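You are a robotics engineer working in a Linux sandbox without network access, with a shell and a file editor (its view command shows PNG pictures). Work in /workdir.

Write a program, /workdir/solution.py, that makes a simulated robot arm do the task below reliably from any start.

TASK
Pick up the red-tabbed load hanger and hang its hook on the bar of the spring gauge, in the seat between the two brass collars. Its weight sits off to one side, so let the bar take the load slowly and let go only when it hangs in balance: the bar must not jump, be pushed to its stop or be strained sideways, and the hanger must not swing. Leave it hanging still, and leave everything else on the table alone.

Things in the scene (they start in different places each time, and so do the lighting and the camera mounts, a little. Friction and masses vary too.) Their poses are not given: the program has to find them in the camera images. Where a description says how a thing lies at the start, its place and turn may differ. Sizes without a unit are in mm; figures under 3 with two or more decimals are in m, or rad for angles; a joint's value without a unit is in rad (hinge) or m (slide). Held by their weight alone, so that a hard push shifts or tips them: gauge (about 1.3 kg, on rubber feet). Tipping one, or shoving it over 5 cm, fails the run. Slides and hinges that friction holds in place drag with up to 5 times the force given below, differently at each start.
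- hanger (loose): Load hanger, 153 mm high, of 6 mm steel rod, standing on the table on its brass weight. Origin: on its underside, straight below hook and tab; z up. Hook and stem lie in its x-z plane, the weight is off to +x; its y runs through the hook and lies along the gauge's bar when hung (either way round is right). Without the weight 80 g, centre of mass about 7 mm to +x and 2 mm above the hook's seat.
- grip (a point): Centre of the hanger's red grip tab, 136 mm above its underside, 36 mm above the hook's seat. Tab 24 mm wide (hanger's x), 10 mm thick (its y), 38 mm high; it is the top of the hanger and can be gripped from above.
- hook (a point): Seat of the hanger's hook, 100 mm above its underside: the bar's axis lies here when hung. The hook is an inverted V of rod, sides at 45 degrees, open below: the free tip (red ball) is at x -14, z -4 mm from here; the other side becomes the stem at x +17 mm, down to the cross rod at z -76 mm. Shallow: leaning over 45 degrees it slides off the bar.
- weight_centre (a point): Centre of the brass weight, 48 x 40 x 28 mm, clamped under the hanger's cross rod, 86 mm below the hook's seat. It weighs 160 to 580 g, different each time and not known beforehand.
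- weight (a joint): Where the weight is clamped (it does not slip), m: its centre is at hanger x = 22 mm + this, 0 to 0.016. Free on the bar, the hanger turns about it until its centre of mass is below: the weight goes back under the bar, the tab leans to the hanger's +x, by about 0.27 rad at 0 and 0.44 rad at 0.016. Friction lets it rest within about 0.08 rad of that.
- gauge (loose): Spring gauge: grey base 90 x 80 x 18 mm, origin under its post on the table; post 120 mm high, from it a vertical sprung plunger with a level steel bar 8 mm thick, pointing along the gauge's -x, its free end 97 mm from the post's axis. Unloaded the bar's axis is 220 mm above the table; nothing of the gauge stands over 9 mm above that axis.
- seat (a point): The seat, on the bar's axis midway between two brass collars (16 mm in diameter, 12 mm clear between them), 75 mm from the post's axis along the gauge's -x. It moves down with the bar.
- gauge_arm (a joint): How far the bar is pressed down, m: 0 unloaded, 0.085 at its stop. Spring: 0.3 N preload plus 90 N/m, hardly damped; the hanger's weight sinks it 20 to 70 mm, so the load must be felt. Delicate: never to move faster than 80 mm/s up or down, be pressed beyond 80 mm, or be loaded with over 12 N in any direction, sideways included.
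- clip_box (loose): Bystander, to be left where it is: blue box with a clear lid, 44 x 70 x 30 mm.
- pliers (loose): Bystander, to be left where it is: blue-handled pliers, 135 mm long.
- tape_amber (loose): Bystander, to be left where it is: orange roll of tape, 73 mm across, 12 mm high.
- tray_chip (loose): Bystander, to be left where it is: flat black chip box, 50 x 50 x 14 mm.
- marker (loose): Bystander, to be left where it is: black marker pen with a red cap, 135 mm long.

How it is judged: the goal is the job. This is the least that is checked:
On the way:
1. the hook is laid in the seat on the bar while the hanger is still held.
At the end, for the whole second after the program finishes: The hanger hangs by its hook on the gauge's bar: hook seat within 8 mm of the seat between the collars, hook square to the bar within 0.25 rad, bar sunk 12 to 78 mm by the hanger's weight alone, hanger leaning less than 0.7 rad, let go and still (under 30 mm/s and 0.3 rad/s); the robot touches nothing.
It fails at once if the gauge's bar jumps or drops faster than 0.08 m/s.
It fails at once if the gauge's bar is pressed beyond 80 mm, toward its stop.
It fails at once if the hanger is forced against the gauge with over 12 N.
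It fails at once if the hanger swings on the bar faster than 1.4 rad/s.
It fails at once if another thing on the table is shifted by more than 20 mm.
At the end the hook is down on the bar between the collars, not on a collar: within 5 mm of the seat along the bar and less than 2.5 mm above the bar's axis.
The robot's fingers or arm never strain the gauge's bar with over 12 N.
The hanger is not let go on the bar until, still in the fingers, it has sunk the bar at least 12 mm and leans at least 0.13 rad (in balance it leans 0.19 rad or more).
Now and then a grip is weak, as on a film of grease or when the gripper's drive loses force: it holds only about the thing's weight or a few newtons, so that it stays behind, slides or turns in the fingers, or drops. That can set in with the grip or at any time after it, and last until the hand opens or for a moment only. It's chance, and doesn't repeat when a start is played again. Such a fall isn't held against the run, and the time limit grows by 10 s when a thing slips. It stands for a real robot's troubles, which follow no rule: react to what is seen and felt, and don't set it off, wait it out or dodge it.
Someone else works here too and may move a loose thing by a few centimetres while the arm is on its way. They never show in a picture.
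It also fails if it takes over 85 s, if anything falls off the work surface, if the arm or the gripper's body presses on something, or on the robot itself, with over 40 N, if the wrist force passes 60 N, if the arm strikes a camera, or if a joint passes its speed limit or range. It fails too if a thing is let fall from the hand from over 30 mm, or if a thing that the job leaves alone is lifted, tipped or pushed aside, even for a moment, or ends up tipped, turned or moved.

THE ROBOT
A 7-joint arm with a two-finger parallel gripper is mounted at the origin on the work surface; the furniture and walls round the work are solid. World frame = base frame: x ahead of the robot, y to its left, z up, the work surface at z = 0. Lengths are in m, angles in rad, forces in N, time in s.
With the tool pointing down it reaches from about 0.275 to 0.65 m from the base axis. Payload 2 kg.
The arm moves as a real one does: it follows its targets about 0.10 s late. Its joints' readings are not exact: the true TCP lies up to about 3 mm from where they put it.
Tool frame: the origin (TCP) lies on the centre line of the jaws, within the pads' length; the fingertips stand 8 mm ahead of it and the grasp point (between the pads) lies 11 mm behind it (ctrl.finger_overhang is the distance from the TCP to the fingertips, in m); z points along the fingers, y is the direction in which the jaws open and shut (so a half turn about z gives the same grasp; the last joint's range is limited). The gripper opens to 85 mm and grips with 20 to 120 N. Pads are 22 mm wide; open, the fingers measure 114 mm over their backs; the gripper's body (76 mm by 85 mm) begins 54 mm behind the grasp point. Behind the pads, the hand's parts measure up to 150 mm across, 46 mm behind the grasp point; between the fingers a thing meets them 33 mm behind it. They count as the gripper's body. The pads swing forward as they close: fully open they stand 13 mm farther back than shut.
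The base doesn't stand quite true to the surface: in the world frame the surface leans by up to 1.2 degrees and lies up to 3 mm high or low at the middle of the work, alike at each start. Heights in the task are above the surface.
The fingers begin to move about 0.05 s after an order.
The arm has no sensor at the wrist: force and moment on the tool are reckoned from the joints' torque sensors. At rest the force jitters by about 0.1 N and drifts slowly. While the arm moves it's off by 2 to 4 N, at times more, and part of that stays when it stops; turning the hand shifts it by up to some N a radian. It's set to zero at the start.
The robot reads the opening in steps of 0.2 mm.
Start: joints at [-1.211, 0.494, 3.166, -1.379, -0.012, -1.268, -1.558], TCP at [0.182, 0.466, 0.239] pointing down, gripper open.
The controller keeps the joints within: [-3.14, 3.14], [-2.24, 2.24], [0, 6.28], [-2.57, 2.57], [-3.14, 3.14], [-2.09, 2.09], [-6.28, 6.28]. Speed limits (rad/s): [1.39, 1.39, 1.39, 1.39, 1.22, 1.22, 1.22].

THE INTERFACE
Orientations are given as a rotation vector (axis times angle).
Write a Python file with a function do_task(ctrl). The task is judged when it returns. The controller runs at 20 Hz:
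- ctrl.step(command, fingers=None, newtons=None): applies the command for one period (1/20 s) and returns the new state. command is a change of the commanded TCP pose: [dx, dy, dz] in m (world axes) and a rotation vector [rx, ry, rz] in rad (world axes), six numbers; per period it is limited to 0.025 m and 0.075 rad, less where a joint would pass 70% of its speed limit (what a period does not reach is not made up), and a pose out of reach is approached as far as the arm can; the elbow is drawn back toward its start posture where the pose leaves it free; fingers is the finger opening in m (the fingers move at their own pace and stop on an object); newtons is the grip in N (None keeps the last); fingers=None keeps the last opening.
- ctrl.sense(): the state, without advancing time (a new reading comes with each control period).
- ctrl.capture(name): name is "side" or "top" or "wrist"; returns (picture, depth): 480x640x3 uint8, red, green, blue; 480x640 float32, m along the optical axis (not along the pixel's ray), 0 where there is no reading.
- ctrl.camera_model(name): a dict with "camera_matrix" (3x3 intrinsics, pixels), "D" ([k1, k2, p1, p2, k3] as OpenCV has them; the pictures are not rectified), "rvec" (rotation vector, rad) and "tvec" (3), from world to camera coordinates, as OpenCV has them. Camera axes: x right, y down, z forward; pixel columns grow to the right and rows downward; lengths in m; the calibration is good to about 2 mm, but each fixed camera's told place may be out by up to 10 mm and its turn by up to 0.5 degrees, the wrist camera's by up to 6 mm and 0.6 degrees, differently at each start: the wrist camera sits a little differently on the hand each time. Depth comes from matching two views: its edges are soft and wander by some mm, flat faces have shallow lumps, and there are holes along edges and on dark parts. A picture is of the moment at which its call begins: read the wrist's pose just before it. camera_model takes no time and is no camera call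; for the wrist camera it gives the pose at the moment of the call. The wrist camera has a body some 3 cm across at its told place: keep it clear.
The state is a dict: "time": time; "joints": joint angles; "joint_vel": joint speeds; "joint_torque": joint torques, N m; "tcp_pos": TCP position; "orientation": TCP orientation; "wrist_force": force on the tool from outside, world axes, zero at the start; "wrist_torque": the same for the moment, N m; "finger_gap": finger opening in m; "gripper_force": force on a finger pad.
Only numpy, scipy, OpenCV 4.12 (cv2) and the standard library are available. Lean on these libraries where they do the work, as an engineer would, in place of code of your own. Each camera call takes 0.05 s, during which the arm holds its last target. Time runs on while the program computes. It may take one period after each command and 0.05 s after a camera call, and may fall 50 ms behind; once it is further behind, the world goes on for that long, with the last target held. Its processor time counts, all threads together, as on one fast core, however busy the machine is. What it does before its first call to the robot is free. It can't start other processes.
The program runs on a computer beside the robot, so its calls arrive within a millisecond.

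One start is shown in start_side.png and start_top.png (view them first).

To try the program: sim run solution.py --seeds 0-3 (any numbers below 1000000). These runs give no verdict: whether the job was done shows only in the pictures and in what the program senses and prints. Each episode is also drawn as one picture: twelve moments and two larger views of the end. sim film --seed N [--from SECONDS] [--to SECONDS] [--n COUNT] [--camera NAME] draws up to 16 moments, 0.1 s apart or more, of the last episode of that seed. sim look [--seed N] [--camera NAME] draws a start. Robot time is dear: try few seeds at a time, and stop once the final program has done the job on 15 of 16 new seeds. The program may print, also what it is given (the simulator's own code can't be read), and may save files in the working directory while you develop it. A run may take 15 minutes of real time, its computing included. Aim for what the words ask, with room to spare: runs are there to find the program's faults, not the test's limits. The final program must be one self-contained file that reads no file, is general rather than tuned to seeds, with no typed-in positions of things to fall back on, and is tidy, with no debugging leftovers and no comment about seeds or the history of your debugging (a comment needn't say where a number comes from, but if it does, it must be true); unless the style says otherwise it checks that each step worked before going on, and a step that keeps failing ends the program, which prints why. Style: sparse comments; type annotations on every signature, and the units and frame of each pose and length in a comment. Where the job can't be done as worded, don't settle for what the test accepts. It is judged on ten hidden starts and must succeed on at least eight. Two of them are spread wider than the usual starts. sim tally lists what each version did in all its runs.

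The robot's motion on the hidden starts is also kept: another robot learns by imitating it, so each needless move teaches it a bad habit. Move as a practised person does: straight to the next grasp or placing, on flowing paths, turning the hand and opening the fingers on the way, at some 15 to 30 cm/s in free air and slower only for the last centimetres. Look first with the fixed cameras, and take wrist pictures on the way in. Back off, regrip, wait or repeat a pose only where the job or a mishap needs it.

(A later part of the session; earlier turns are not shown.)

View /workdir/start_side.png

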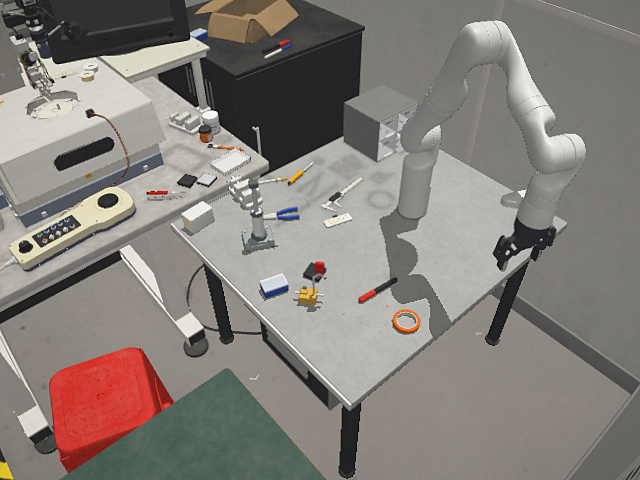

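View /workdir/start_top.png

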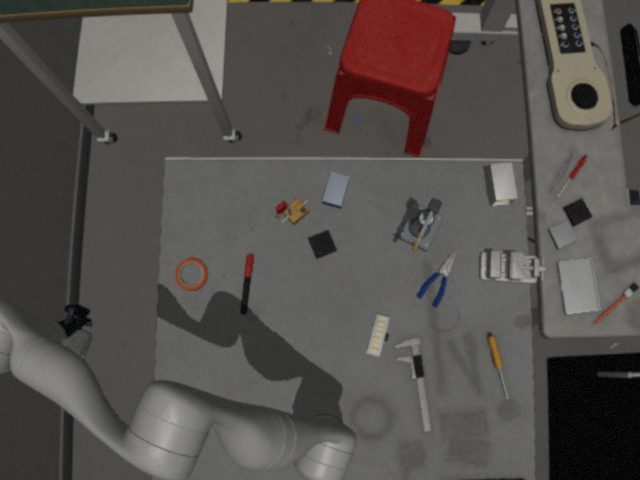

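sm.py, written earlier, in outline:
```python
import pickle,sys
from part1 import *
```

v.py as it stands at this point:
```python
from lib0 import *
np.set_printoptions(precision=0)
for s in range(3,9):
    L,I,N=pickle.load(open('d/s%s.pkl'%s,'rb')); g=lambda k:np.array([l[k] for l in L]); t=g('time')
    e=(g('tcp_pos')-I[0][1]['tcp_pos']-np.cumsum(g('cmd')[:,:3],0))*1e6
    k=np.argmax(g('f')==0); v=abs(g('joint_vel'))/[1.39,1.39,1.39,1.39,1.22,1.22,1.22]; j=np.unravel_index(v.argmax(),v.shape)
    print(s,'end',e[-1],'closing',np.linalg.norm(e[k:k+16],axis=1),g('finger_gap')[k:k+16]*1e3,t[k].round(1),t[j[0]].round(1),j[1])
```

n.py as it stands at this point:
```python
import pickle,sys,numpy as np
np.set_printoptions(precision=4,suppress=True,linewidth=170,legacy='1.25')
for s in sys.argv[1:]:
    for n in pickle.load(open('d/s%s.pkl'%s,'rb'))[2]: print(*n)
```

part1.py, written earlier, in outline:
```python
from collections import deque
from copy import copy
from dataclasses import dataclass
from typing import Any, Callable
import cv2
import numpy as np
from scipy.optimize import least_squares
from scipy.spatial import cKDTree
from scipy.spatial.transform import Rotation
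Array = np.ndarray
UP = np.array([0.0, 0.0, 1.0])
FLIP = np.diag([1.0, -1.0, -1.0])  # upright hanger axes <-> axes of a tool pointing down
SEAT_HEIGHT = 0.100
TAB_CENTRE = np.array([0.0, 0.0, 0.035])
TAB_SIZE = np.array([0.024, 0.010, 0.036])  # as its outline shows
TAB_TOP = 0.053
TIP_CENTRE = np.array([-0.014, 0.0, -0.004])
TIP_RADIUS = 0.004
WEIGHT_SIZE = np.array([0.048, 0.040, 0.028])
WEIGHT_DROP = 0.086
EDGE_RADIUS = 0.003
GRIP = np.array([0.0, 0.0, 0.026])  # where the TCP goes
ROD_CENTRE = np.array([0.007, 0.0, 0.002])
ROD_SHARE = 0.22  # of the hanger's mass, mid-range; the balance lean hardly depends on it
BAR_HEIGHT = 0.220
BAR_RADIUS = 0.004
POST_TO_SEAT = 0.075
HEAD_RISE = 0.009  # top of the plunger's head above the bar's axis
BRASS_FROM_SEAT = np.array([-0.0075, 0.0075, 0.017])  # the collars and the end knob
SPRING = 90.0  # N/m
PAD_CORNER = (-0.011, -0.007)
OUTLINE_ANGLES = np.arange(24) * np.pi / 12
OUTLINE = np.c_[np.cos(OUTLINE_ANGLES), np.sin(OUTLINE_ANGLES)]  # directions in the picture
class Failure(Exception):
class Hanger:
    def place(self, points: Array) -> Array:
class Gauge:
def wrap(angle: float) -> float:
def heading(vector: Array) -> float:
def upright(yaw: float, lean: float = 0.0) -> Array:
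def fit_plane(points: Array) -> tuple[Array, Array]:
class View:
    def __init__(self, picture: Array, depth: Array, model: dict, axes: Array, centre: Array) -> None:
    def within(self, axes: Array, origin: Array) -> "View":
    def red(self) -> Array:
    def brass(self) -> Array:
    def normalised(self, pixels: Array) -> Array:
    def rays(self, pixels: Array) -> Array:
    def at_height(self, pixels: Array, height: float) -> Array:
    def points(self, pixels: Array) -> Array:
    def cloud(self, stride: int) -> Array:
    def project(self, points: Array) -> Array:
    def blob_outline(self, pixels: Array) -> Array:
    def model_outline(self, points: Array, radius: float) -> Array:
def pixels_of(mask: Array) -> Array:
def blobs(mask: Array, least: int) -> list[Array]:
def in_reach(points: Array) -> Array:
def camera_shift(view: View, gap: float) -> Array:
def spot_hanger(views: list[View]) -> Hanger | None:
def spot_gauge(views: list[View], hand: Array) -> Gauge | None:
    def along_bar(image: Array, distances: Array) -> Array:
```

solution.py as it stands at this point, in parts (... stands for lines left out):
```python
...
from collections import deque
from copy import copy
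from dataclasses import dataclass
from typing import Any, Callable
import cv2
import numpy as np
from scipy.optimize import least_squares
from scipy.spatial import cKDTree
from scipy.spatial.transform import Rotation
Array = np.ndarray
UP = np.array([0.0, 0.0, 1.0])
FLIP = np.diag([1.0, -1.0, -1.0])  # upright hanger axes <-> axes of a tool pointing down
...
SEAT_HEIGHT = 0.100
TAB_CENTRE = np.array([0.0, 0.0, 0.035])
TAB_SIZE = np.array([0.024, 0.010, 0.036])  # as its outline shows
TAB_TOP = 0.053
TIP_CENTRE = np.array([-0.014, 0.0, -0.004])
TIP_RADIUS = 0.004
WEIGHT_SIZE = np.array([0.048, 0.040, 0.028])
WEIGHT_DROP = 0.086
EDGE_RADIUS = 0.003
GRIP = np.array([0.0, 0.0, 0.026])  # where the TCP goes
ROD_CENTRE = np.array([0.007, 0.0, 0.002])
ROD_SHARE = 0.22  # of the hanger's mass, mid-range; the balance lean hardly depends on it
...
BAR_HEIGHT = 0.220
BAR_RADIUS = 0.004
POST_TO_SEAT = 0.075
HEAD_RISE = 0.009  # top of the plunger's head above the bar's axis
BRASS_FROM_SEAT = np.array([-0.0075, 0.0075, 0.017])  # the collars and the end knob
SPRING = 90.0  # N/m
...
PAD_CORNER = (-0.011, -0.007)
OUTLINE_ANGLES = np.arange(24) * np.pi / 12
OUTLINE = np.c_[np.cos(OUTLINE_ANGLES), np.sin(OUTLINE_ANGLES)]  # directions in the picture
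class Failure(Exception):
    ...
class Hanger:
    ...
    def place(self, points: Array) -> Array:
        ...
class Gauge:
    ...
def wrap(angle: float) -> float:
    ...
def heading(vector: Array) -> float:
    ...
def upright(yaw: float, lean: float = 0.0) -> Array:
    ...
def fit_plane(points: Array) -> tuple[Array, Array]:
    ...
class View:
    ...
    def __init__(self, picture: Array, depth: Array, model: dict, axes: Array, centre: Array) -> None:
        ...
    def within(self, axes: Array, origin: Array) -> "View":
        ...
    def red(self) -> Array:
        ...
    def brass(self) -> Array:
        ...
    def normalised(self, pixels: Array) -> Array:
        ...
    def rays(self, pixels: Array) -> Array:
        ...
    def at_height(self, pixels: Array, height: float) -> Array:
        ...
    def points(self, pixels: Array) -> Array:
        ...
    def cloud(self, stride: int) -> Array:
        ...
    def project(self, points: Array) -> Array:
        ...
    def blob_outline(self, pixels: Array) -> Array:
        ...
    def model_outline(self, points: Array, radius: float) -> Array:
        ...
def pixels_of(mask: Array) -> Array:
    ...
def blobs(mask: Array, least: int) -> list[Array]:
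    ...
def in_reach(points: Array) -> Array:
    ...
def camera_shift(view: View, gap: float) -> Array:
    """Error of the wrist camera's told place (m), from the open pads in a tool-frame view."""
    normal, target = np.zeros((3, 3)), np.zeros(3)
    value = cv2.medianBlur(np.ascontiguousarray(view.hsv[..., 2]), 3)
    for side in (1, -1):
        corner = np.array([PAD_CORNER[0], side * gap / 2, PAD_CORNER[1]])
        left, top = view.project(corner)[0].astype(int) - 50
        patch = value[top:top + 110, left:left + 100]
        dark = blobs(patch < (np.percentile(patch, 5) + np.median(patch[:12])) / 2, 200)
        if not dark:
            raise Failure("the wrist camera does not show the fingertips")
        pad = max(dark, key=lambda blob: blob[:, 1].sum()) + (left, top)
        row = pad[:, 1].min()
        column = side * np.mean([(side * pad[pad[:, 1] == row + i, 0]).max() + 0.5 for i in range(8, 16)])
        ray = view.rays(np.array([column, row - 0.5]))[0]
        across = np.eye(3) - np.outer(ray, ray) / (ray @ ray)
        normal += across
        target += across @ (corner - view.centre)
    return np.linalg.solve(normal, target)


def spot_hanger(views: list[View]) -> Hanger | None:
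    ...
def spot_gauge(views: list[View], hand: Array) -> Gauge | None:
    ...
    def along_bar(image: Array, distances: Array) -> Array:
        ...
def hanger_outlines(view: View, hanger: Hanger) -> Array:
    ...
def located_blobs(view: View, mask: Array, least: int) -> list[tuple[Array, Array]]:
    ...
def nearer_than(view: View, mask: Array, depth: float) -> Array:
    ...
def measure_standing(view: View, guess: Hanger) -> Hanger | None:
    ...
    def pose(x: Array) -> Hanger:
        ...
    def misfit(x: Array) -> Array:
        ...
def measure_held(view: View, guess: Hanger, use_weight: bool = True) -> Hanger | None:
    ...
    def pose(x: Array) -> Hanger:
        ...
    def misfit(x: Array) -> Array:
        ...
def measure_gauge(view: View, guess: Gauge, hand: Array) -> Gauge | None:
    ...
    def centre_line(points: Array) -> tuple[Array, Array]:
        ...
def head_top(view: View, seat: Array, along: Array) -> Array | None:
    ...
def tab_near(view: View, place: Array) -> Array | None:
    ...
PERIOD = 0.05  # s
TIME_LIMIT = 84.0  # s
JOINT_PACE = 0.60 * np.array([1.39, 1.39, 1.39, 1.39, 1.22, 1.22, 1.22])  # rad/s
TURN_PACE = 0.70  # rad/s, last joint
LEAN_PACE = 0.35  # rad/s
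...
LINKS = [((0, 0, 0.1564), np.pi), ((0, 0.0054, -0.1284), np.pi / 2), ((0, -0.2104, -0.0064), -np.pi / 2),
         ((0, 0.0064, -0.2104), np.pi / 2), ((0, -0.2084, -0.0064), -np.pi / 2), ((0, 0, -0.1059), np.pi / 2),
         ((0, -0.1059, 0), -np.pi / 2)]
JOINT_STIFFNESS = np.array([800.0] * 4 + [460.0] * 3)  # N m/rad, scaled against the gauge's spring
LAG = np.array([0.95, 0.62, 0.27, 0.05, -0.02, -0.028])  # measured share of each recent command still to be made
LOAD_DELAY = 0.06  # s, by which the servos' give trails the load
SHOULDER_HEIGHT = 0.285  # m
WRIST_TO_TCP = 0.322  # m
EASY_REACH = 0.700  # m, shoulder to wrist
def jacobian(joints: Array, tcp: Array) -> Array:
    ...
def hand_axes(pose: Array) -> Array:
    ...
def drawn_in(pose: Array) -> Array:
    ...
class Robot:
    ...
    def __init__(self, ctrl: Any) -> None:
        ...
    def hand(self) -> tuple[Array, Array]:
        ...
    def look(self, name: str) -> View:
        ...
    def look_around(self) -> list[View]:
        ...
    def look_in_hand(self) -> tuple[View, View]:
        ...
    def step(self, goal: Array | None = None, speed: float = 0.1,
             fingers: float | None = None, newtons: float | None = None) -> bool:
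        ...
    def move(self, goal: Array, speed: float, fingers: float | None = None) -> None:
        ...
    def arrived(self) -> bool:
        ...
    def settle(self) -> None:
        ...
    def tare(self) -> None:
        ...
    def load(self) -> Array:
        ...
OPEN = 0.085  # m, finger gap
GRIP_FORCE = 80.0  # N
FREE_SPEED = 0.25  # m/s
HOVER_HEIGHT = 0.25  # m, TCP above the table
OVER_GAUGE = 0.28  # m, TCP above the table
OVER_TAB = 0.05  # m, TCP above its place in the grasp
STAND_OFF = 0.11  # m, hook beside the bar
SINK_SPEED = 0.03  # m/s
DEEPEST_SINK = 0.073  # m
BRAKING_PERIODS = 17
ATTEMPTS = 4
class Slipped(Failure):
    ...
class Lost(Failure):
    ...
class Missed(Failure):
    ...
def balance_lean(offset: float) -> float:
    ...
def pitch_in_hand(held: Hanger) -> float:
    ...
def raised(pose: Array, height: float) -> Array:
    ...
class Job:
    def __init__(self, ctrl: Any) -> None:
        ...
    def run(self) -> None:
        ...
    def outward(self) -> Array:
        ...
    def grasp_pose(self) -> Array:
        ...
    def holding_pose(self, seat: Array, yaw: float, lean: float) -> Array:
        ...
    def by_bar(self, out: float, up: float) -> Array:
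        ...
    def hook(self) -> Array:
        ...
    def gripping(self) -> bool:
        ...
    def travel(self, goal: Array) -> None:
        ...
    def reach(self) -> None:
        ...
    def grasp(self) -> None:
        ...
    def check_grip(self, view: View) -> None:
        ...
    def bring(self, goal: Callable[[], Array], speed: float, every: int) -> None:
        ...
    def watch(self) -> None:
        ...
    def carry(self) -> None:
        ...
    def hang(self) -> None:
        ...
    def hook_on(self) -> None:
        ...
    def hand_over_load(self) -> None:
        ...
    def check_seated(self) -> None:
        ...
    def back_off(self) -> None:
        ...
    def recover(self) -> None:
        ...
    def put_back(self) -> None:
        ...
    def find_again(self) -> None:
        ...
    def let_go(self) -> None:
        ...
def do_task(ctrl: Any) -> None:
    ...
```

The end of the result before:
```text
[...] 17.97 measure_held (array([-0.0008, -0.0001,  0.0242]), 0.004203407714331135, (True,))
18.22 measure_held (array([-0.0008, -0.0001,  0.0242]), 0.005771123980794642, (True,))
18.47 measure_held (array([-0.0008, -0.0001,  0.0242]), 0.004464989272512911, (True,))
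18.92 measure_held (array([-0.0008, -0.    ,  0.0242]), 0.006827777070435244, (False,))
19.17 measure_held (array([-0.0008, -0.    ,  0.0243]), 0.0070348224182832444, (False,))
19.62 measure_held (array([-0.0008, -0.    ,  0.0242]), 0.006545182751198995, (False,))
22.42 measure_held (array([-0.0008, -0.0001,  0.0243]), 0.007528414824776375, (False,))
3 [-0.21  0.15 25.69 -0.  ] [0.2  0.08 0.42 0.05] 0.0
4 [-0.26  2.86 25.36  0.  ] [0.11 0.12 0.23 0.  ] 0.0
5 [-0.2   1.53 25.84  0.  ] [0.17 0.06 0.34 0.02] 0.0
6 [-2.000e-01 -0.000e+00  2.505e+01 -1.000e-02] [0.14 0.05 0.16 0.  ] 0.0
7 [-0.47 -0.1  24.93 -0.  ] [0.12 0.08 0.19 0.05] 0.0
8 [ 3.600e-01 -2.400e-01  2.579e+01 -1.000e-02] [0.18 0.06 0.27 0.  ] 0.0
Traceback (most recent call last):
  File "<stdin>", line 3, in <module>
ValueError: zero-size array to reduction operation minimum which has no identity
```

```bash
cd /workdir; cat > v.py <<'E'
from sm import *
T=[];S=[]
for s in [*range(1,17),20,21]:
    L,I,N=pickle.load(open('d/s%s.pkl'%s,'rb')); cal=[n for n in N if n[1]=='cal'][0][2:]
    h=np.array([np.r_[n[2][0]*1e3,n[2][1]] for n in N if n[1]=='measure_held' and n[2]])
    rel=np.unwrap([heading(Rotation.from_rotvec(l['orientation']).as_matrix()[:,0])-heading(l['tcp_pos']) for l in L]); S.append(cal[2]*1e3)
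    print(s,cal[2]*1e3,h[0],np.ptp(h,axis=0),round(rel[-1]-rel[0],2),round(L[-1]['joints'][6]-L[0]['joints'][6],2))
    if s in(4,5,6): T.append(cv2.resize(cv2.imdecode(I[0][3],1)[220:380,100:560,::-1],None,fx=3,fy=3))
print(np.mean(S,0))
cv2.imwrite('a.png',np.vstack(T))
E
python3 v.py
```

View /workdir/a.png

```text
1 [-4.14 -3.03 -1.27] [ 0.44 -0.03 28.47 -0.01] [0.32 0.08 0.53 0.  ] -1.23 -1.05
2 [-6.    1.93 -3.05] [-1.1  -0.35 30.2   0.04] [0.33 0.09 1.14 0.01] 1.71 1.33
3 [-1.39  1.07  0.56] [-0.21  0.15 25.69 -0.  ] [0.2  0.08 0.42 0.05] 4.31 4.58
4 [7.92 3.8  4.66] [-0.26  2.86 25.36  0.  ] [0.11 0.12 0.23 0.  ] 1.41 1.17
5 [8.4  4.15 1.74] [-0.2   1.53 25.84  0.  ] [0.17 0.06 0.34 0.02] -2.21 -1.83
6 [-1.94  2.77  2.43] [-0.2  -0.   25.05 -0.01] [0.14 0.05 0.16 0.  ] 1.84 1.62
7 [-1.67 -0.76 -0.25] [-0.47 -0.1  24.93 -0.  ] [0.12 0.08 0.19 0.05] 3.9 4.24
8 [-3.05 -0.93 -0.35] [ 0.36 -0.24 25.79 -0.01] [0.18 0.06 0.27 0.  ] 1.99 1.62
9 [-1.38  3.47 -0.36] [-0.34 -0.15 24.08 -0.  ] [0.12 0.04 0.19 0.  ] -1.84 -1.62
10 [-4.9  -2.86 -5.21] [-0.56  0.1  24.43 -0.01] [0.22 0.13 0.24 0.  ] 1.6 1.31
11 [-6.31  2.88 -4.34] [ 0.11 -0.12 25.3  -0.01] [2.79 0.18 3.11 0.08] 1.14 0.96
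12 [0.24 0.43 1.87] [-0.28 -0.   25.34 -0.  ] [2.45 0.13 3.32 0.02] 3.92 4.31
13 [-1.86  4.17  0.91] [-0.31 -0.12 25.17  0.  ] [0.25 0.05 0.28 0.03] -2.41 -1.96
14 [-4.21  2.38 -1.05] [-0.18  0.11 25.3   0.  ] [0.15 0.13 0.23 0.01] -1.73 -1.37
15 [-0.82 -4.51  1.81] [ 0.7  -0.07 25.52 -0.02] [0.28 0.07 0.16 0.  ] 1.08 0.88
16 [-4.97  0.02  1.09] [-0.67 -0.1  24.85 -0.  ] [0.11 0.07 0.3  0.  ] -2.02 -1.61
20 [-1.31  1.29  0.81] [-0.52 -0.03 41.53 -0.  ] [ 0.23  0.19 36.55  0.  ] -1.84 -1.53
21 [0.27 1.33 0.13] [-0.76 -0.03 24.34  0.  ] [7.14 0.12 1.64 0.18] 1.22 0.99
[-1.51  0.98  0.01]
```

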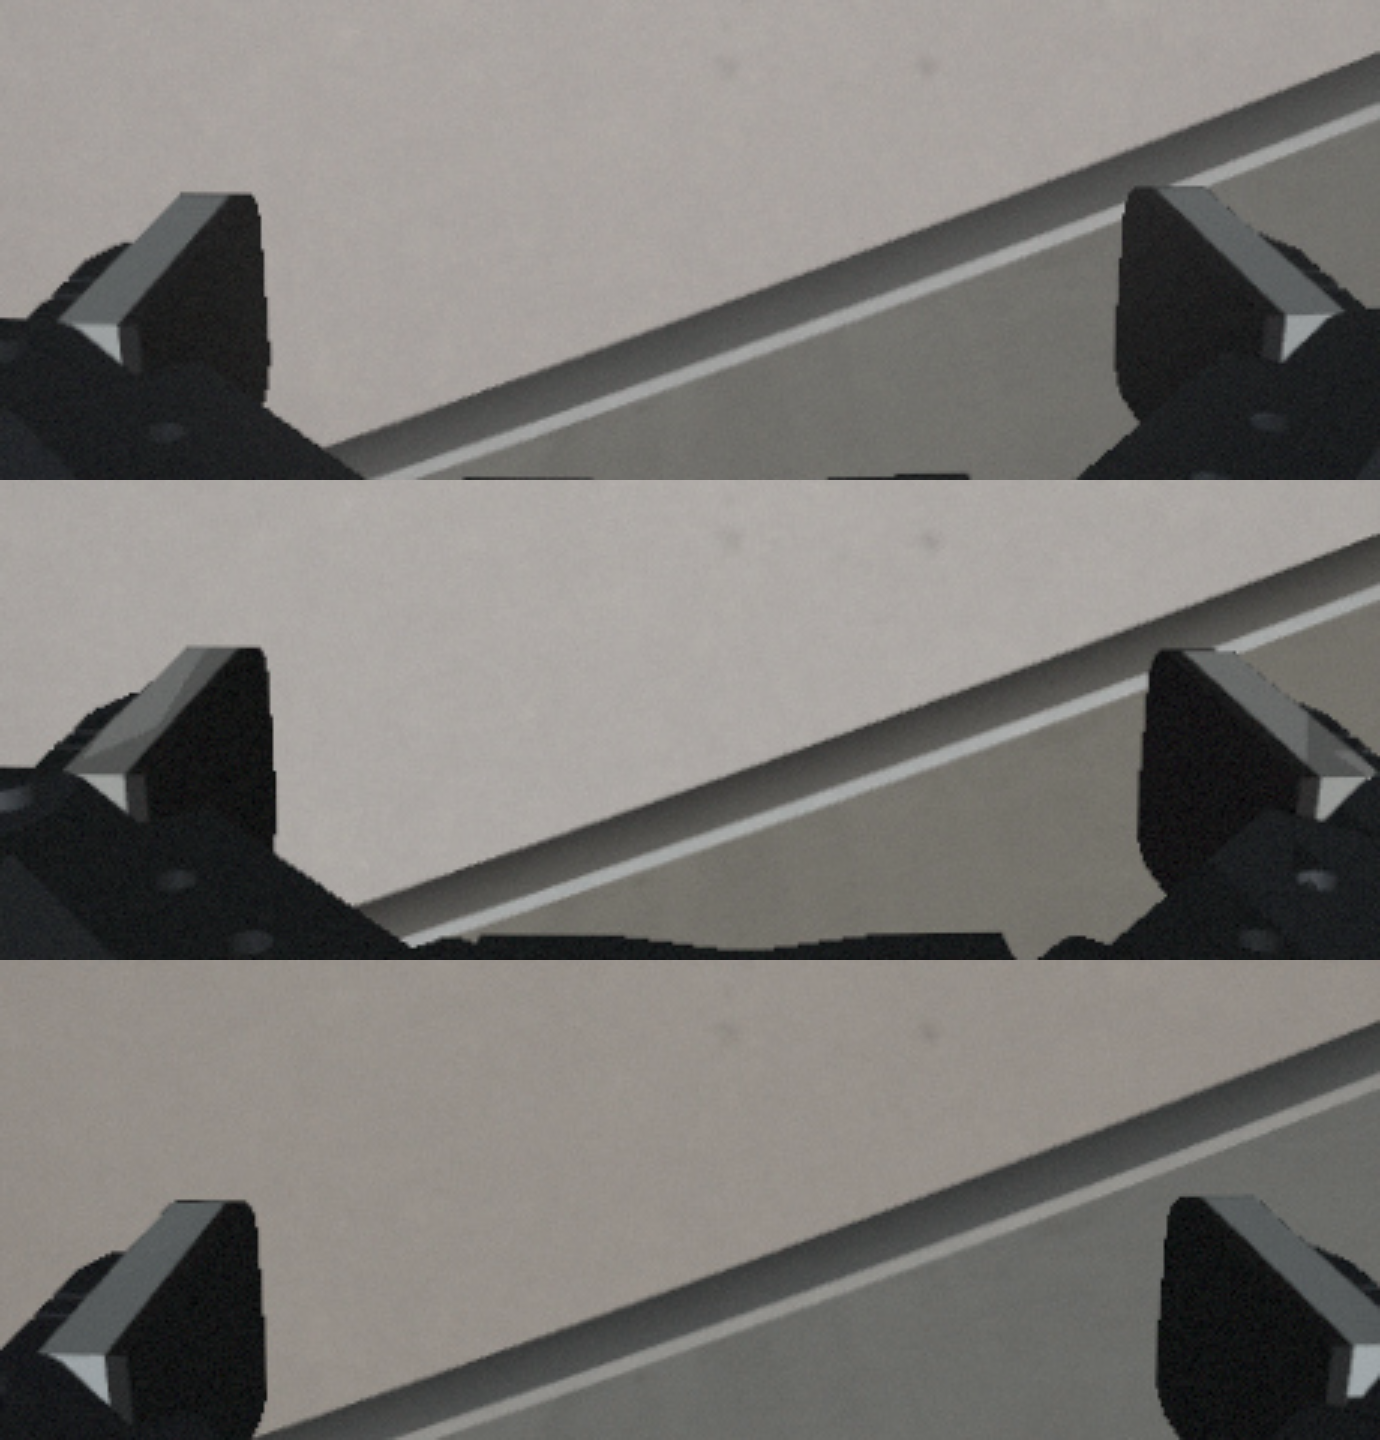

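```bash
cd /workdir; for s in 7 11 12 13; do echo $s; python3 n.py $s | grep -E "held" | cut -c1-110; done; cat > v.py <<'E'
from sm import *
import part1,inspect
T=[]
for s in (7,13):
    L,I,N=pickle.load(open('d/s%s.pkl'%s,'rb')); g=[n for n in N if n[1]=='measure_held' and n[2][2][0]]
    for n in g[-3:]: T.append(cv2.resize(cv2.imdecode([i for i in I if i[1]['time']<n[0]-.02][-1][3],1)[60:340,180:460,::-1],None,fx=2,fy=2))
cv2.imwrite('a.png',np.vstack([np.hstack(T[:3]),np.hstack(T[3:])]))
for s in (11,12):
    L,I,N=pickle.load(open('d/s%s.pkl'%s,'rb')); print([(round(l['time'],2),round(l['gripper_force'])) for l in L if l['f']<.006 and l['gripper_force']<70])
src=inspect.getsource(camera_shift)
for s in [*range(0,17),20,21,22,23]:
    i=pickle.load(open('d/s%s.pkl'%s,'rb'))[1][0]; v=view(i,(np.eye(3),np.zeros(3),np.zeros(3))).within(Rotation.from_rotvec(i[1]['orientation']).as_matrix(),i[1]['tcp_pos']); o=[]
    for f in(.2,.25,.3,.35):
        exec(src.replace("(np.percentile(patch, 5) + np.median(patch[:12])) / 2","(1-f)*np.percentile(patch, 5) + f*np.median(patch[:12])")); o.append((camera_shift(v,.0853)-part1.camera_shift(v,.0853))*1e3)
    print(s,*np.round(o,1))
E
python3 v.py
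```

View /workdir/a.png

```text
7
6.51 measure_held (array([-0.0005, -0.0001,  0.0249]), -0.004386193350928815, (True,))
7.21 measure_held (array([-0.0004, -0.0001,  0.0249]), -0.00528128284714951, (True,))
7.86 measure_held (array([-0.0004, -0.0001,  0.0248]), -0.0038955235935563895, (True,))
8.71 measure_held (array([-0.0004, -0.0001,  0.0248]), -0.005129028106365076, (True,))
8.96 measure_held (array([-0.0004, -0.0001,  0.0248]), -0.004880202760758011, (True,))
9.21 measure_held (array([-0.0003, -0.0001,  0.0249]), -0.005380244432201744, (True,))
9.61 measure_held (array([-0.0004, -0.    ,  0.0249]), -0.0026806632438860873, (False,))
9.86 measure_held (array([-0.0004, -0.0001,  0.0248]), -0.0012187291934926566, (False,))
10.31 measure_held (array([-0.0004, -0.    ,  0.0247]), 0.04921831671666544, (False,))
14.01 measure_held (array([-0.0004, -0.0001,  0.0249]), -0.0018832614132786151, (False,))
11
5.28 measure_held (array([ 0.0001, -0.0001,  0.0253]), -0.006159796785443316, (True,))
5.98 measure_held (array([-0.0027, -0.0003,  0.0284]), 0.06926749340911886, (True,))
6.48 measure_held (array([-0.0026, -0.0003,  0.0284]), 0.06784423718185612, (True,))
6.73 measure_held (array([-0.0026, -0.0003,  0.0284]), 0.06828769170725753, (True,))
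6.98 measure_held (array([-0.0026, -0.0003,  0.0283]), 0.06788693632765894, (True,))
7.33 measure_held (array([-0.0027, -0.0003,  0.0283]), 0.07050972783960345, (False,))
7.58 measure_held (array([-0.0026, -0.0003,  0.0284]), 0.070962988050969, (False,))
8.03 measure_held (array([-0.0027, -0.0003,  0.0282]), 0.06959081600610709, (False,))
11.13 measure_held (array([-0.0027, -0.0003,  0.0283]), 0.07060220058541165, (False,))
12
7.78 measure_held (array([-0.0003, -0.    ,  0.0253]), -0.0011810657708355916, (True,))
8.47 measure_held (array([-0.0003,  0.    ,  0.0252]), -0.0013994751161091794, (True,))
9.12 measure_held (array([-0.0003,  0.    ,  0.0253]), -5.240780383518584e-05, (True,))
9.57 measure_held (array([-0.0003,  0.    ,  0.0253]), -0.0018075440421805244, (True,))
9.82 measure_held (array([ 0.    , -0.0001,  0.0255]), -0.0029795633019795865, (True,))
10.07 measure_held (array([0.0021, 0.0001, 0.0286]), -0.021232983990928146, (True,))
10.53 measure_held (array([0.0021, 0.    , 0.0285]), -0.021590579839250484, (False,))
10.78 measure_held (array([0.0021, 0.    , 0.0285]), -0.02131568712449448, (False,))
11.28 measure_held (array([0.0021, 0.    , 0.0285]), -0.02042991440381453, (False,))
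13.78 measure_held (array([0.0021, 0.    , 0.0285]), -0.021625288852722472, (False,))
13
5.97 measure_held (array([-0.0003, -0.0001,  0.0252]), 0.0018202112135586152, (True,))
6.67 measure_held (array([-0.0003, -0.0001,  0.0253]), 0.0015547224697472345, (True,))
7.32 measure_held (array([-0.0002, -0.0001,  0.0253]), 0.0016354809734981652, (True,))
7.97 measure_held (array([-0.0002, -0.0001,  0.0253]), 0.0007529520750010668, (True,))
8.62 measure_held (array([-0.0001, -0.0001,  0.0251]), 0.0007523135783783047, (True,))
9.22 measure_held (array([-0.0001, -0.0002,  0.0252]), -0.0010611551945499062, (True,))
9.47 measure_held (array([-0.0001, -0.0002,  0.0253]), -0.0008037971718505715, (True,))
9.72 measure_held None
9.77 measure_held (array([-0.0001, -0.0002,  0.0253]), 0.0002641306918702132, (False,))
10.17 measure_held (array([-0.0001, -0.0002,  0.0253]), 0.0007055843367075989, (False,))
10.42 measure_held (array([-0.0001, -0.0001,  0.025 ]), 0.03263641919647531, (False,))
10.92 measure_held (array([-0.0001, -0.0002,  0.0252]), 0.00033237167202895715, (False,))
14.62 measure_held (array([-0.0001, -0.0002,  0.0252]), 0.0015703895104420792, (False,))
Traceback (most recent call last):
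  File "/workdir/v.py", line 5, in <module>
    L,I,N=pickle.load(open('d/s%s.pkl'%s,'rb')); g=[n for n in N if n[1]=='measure_held' and n[2][2][0]]
                                                                                             ~~~~^^^
TypeError: 'NoneType' object is not subscriptable
```

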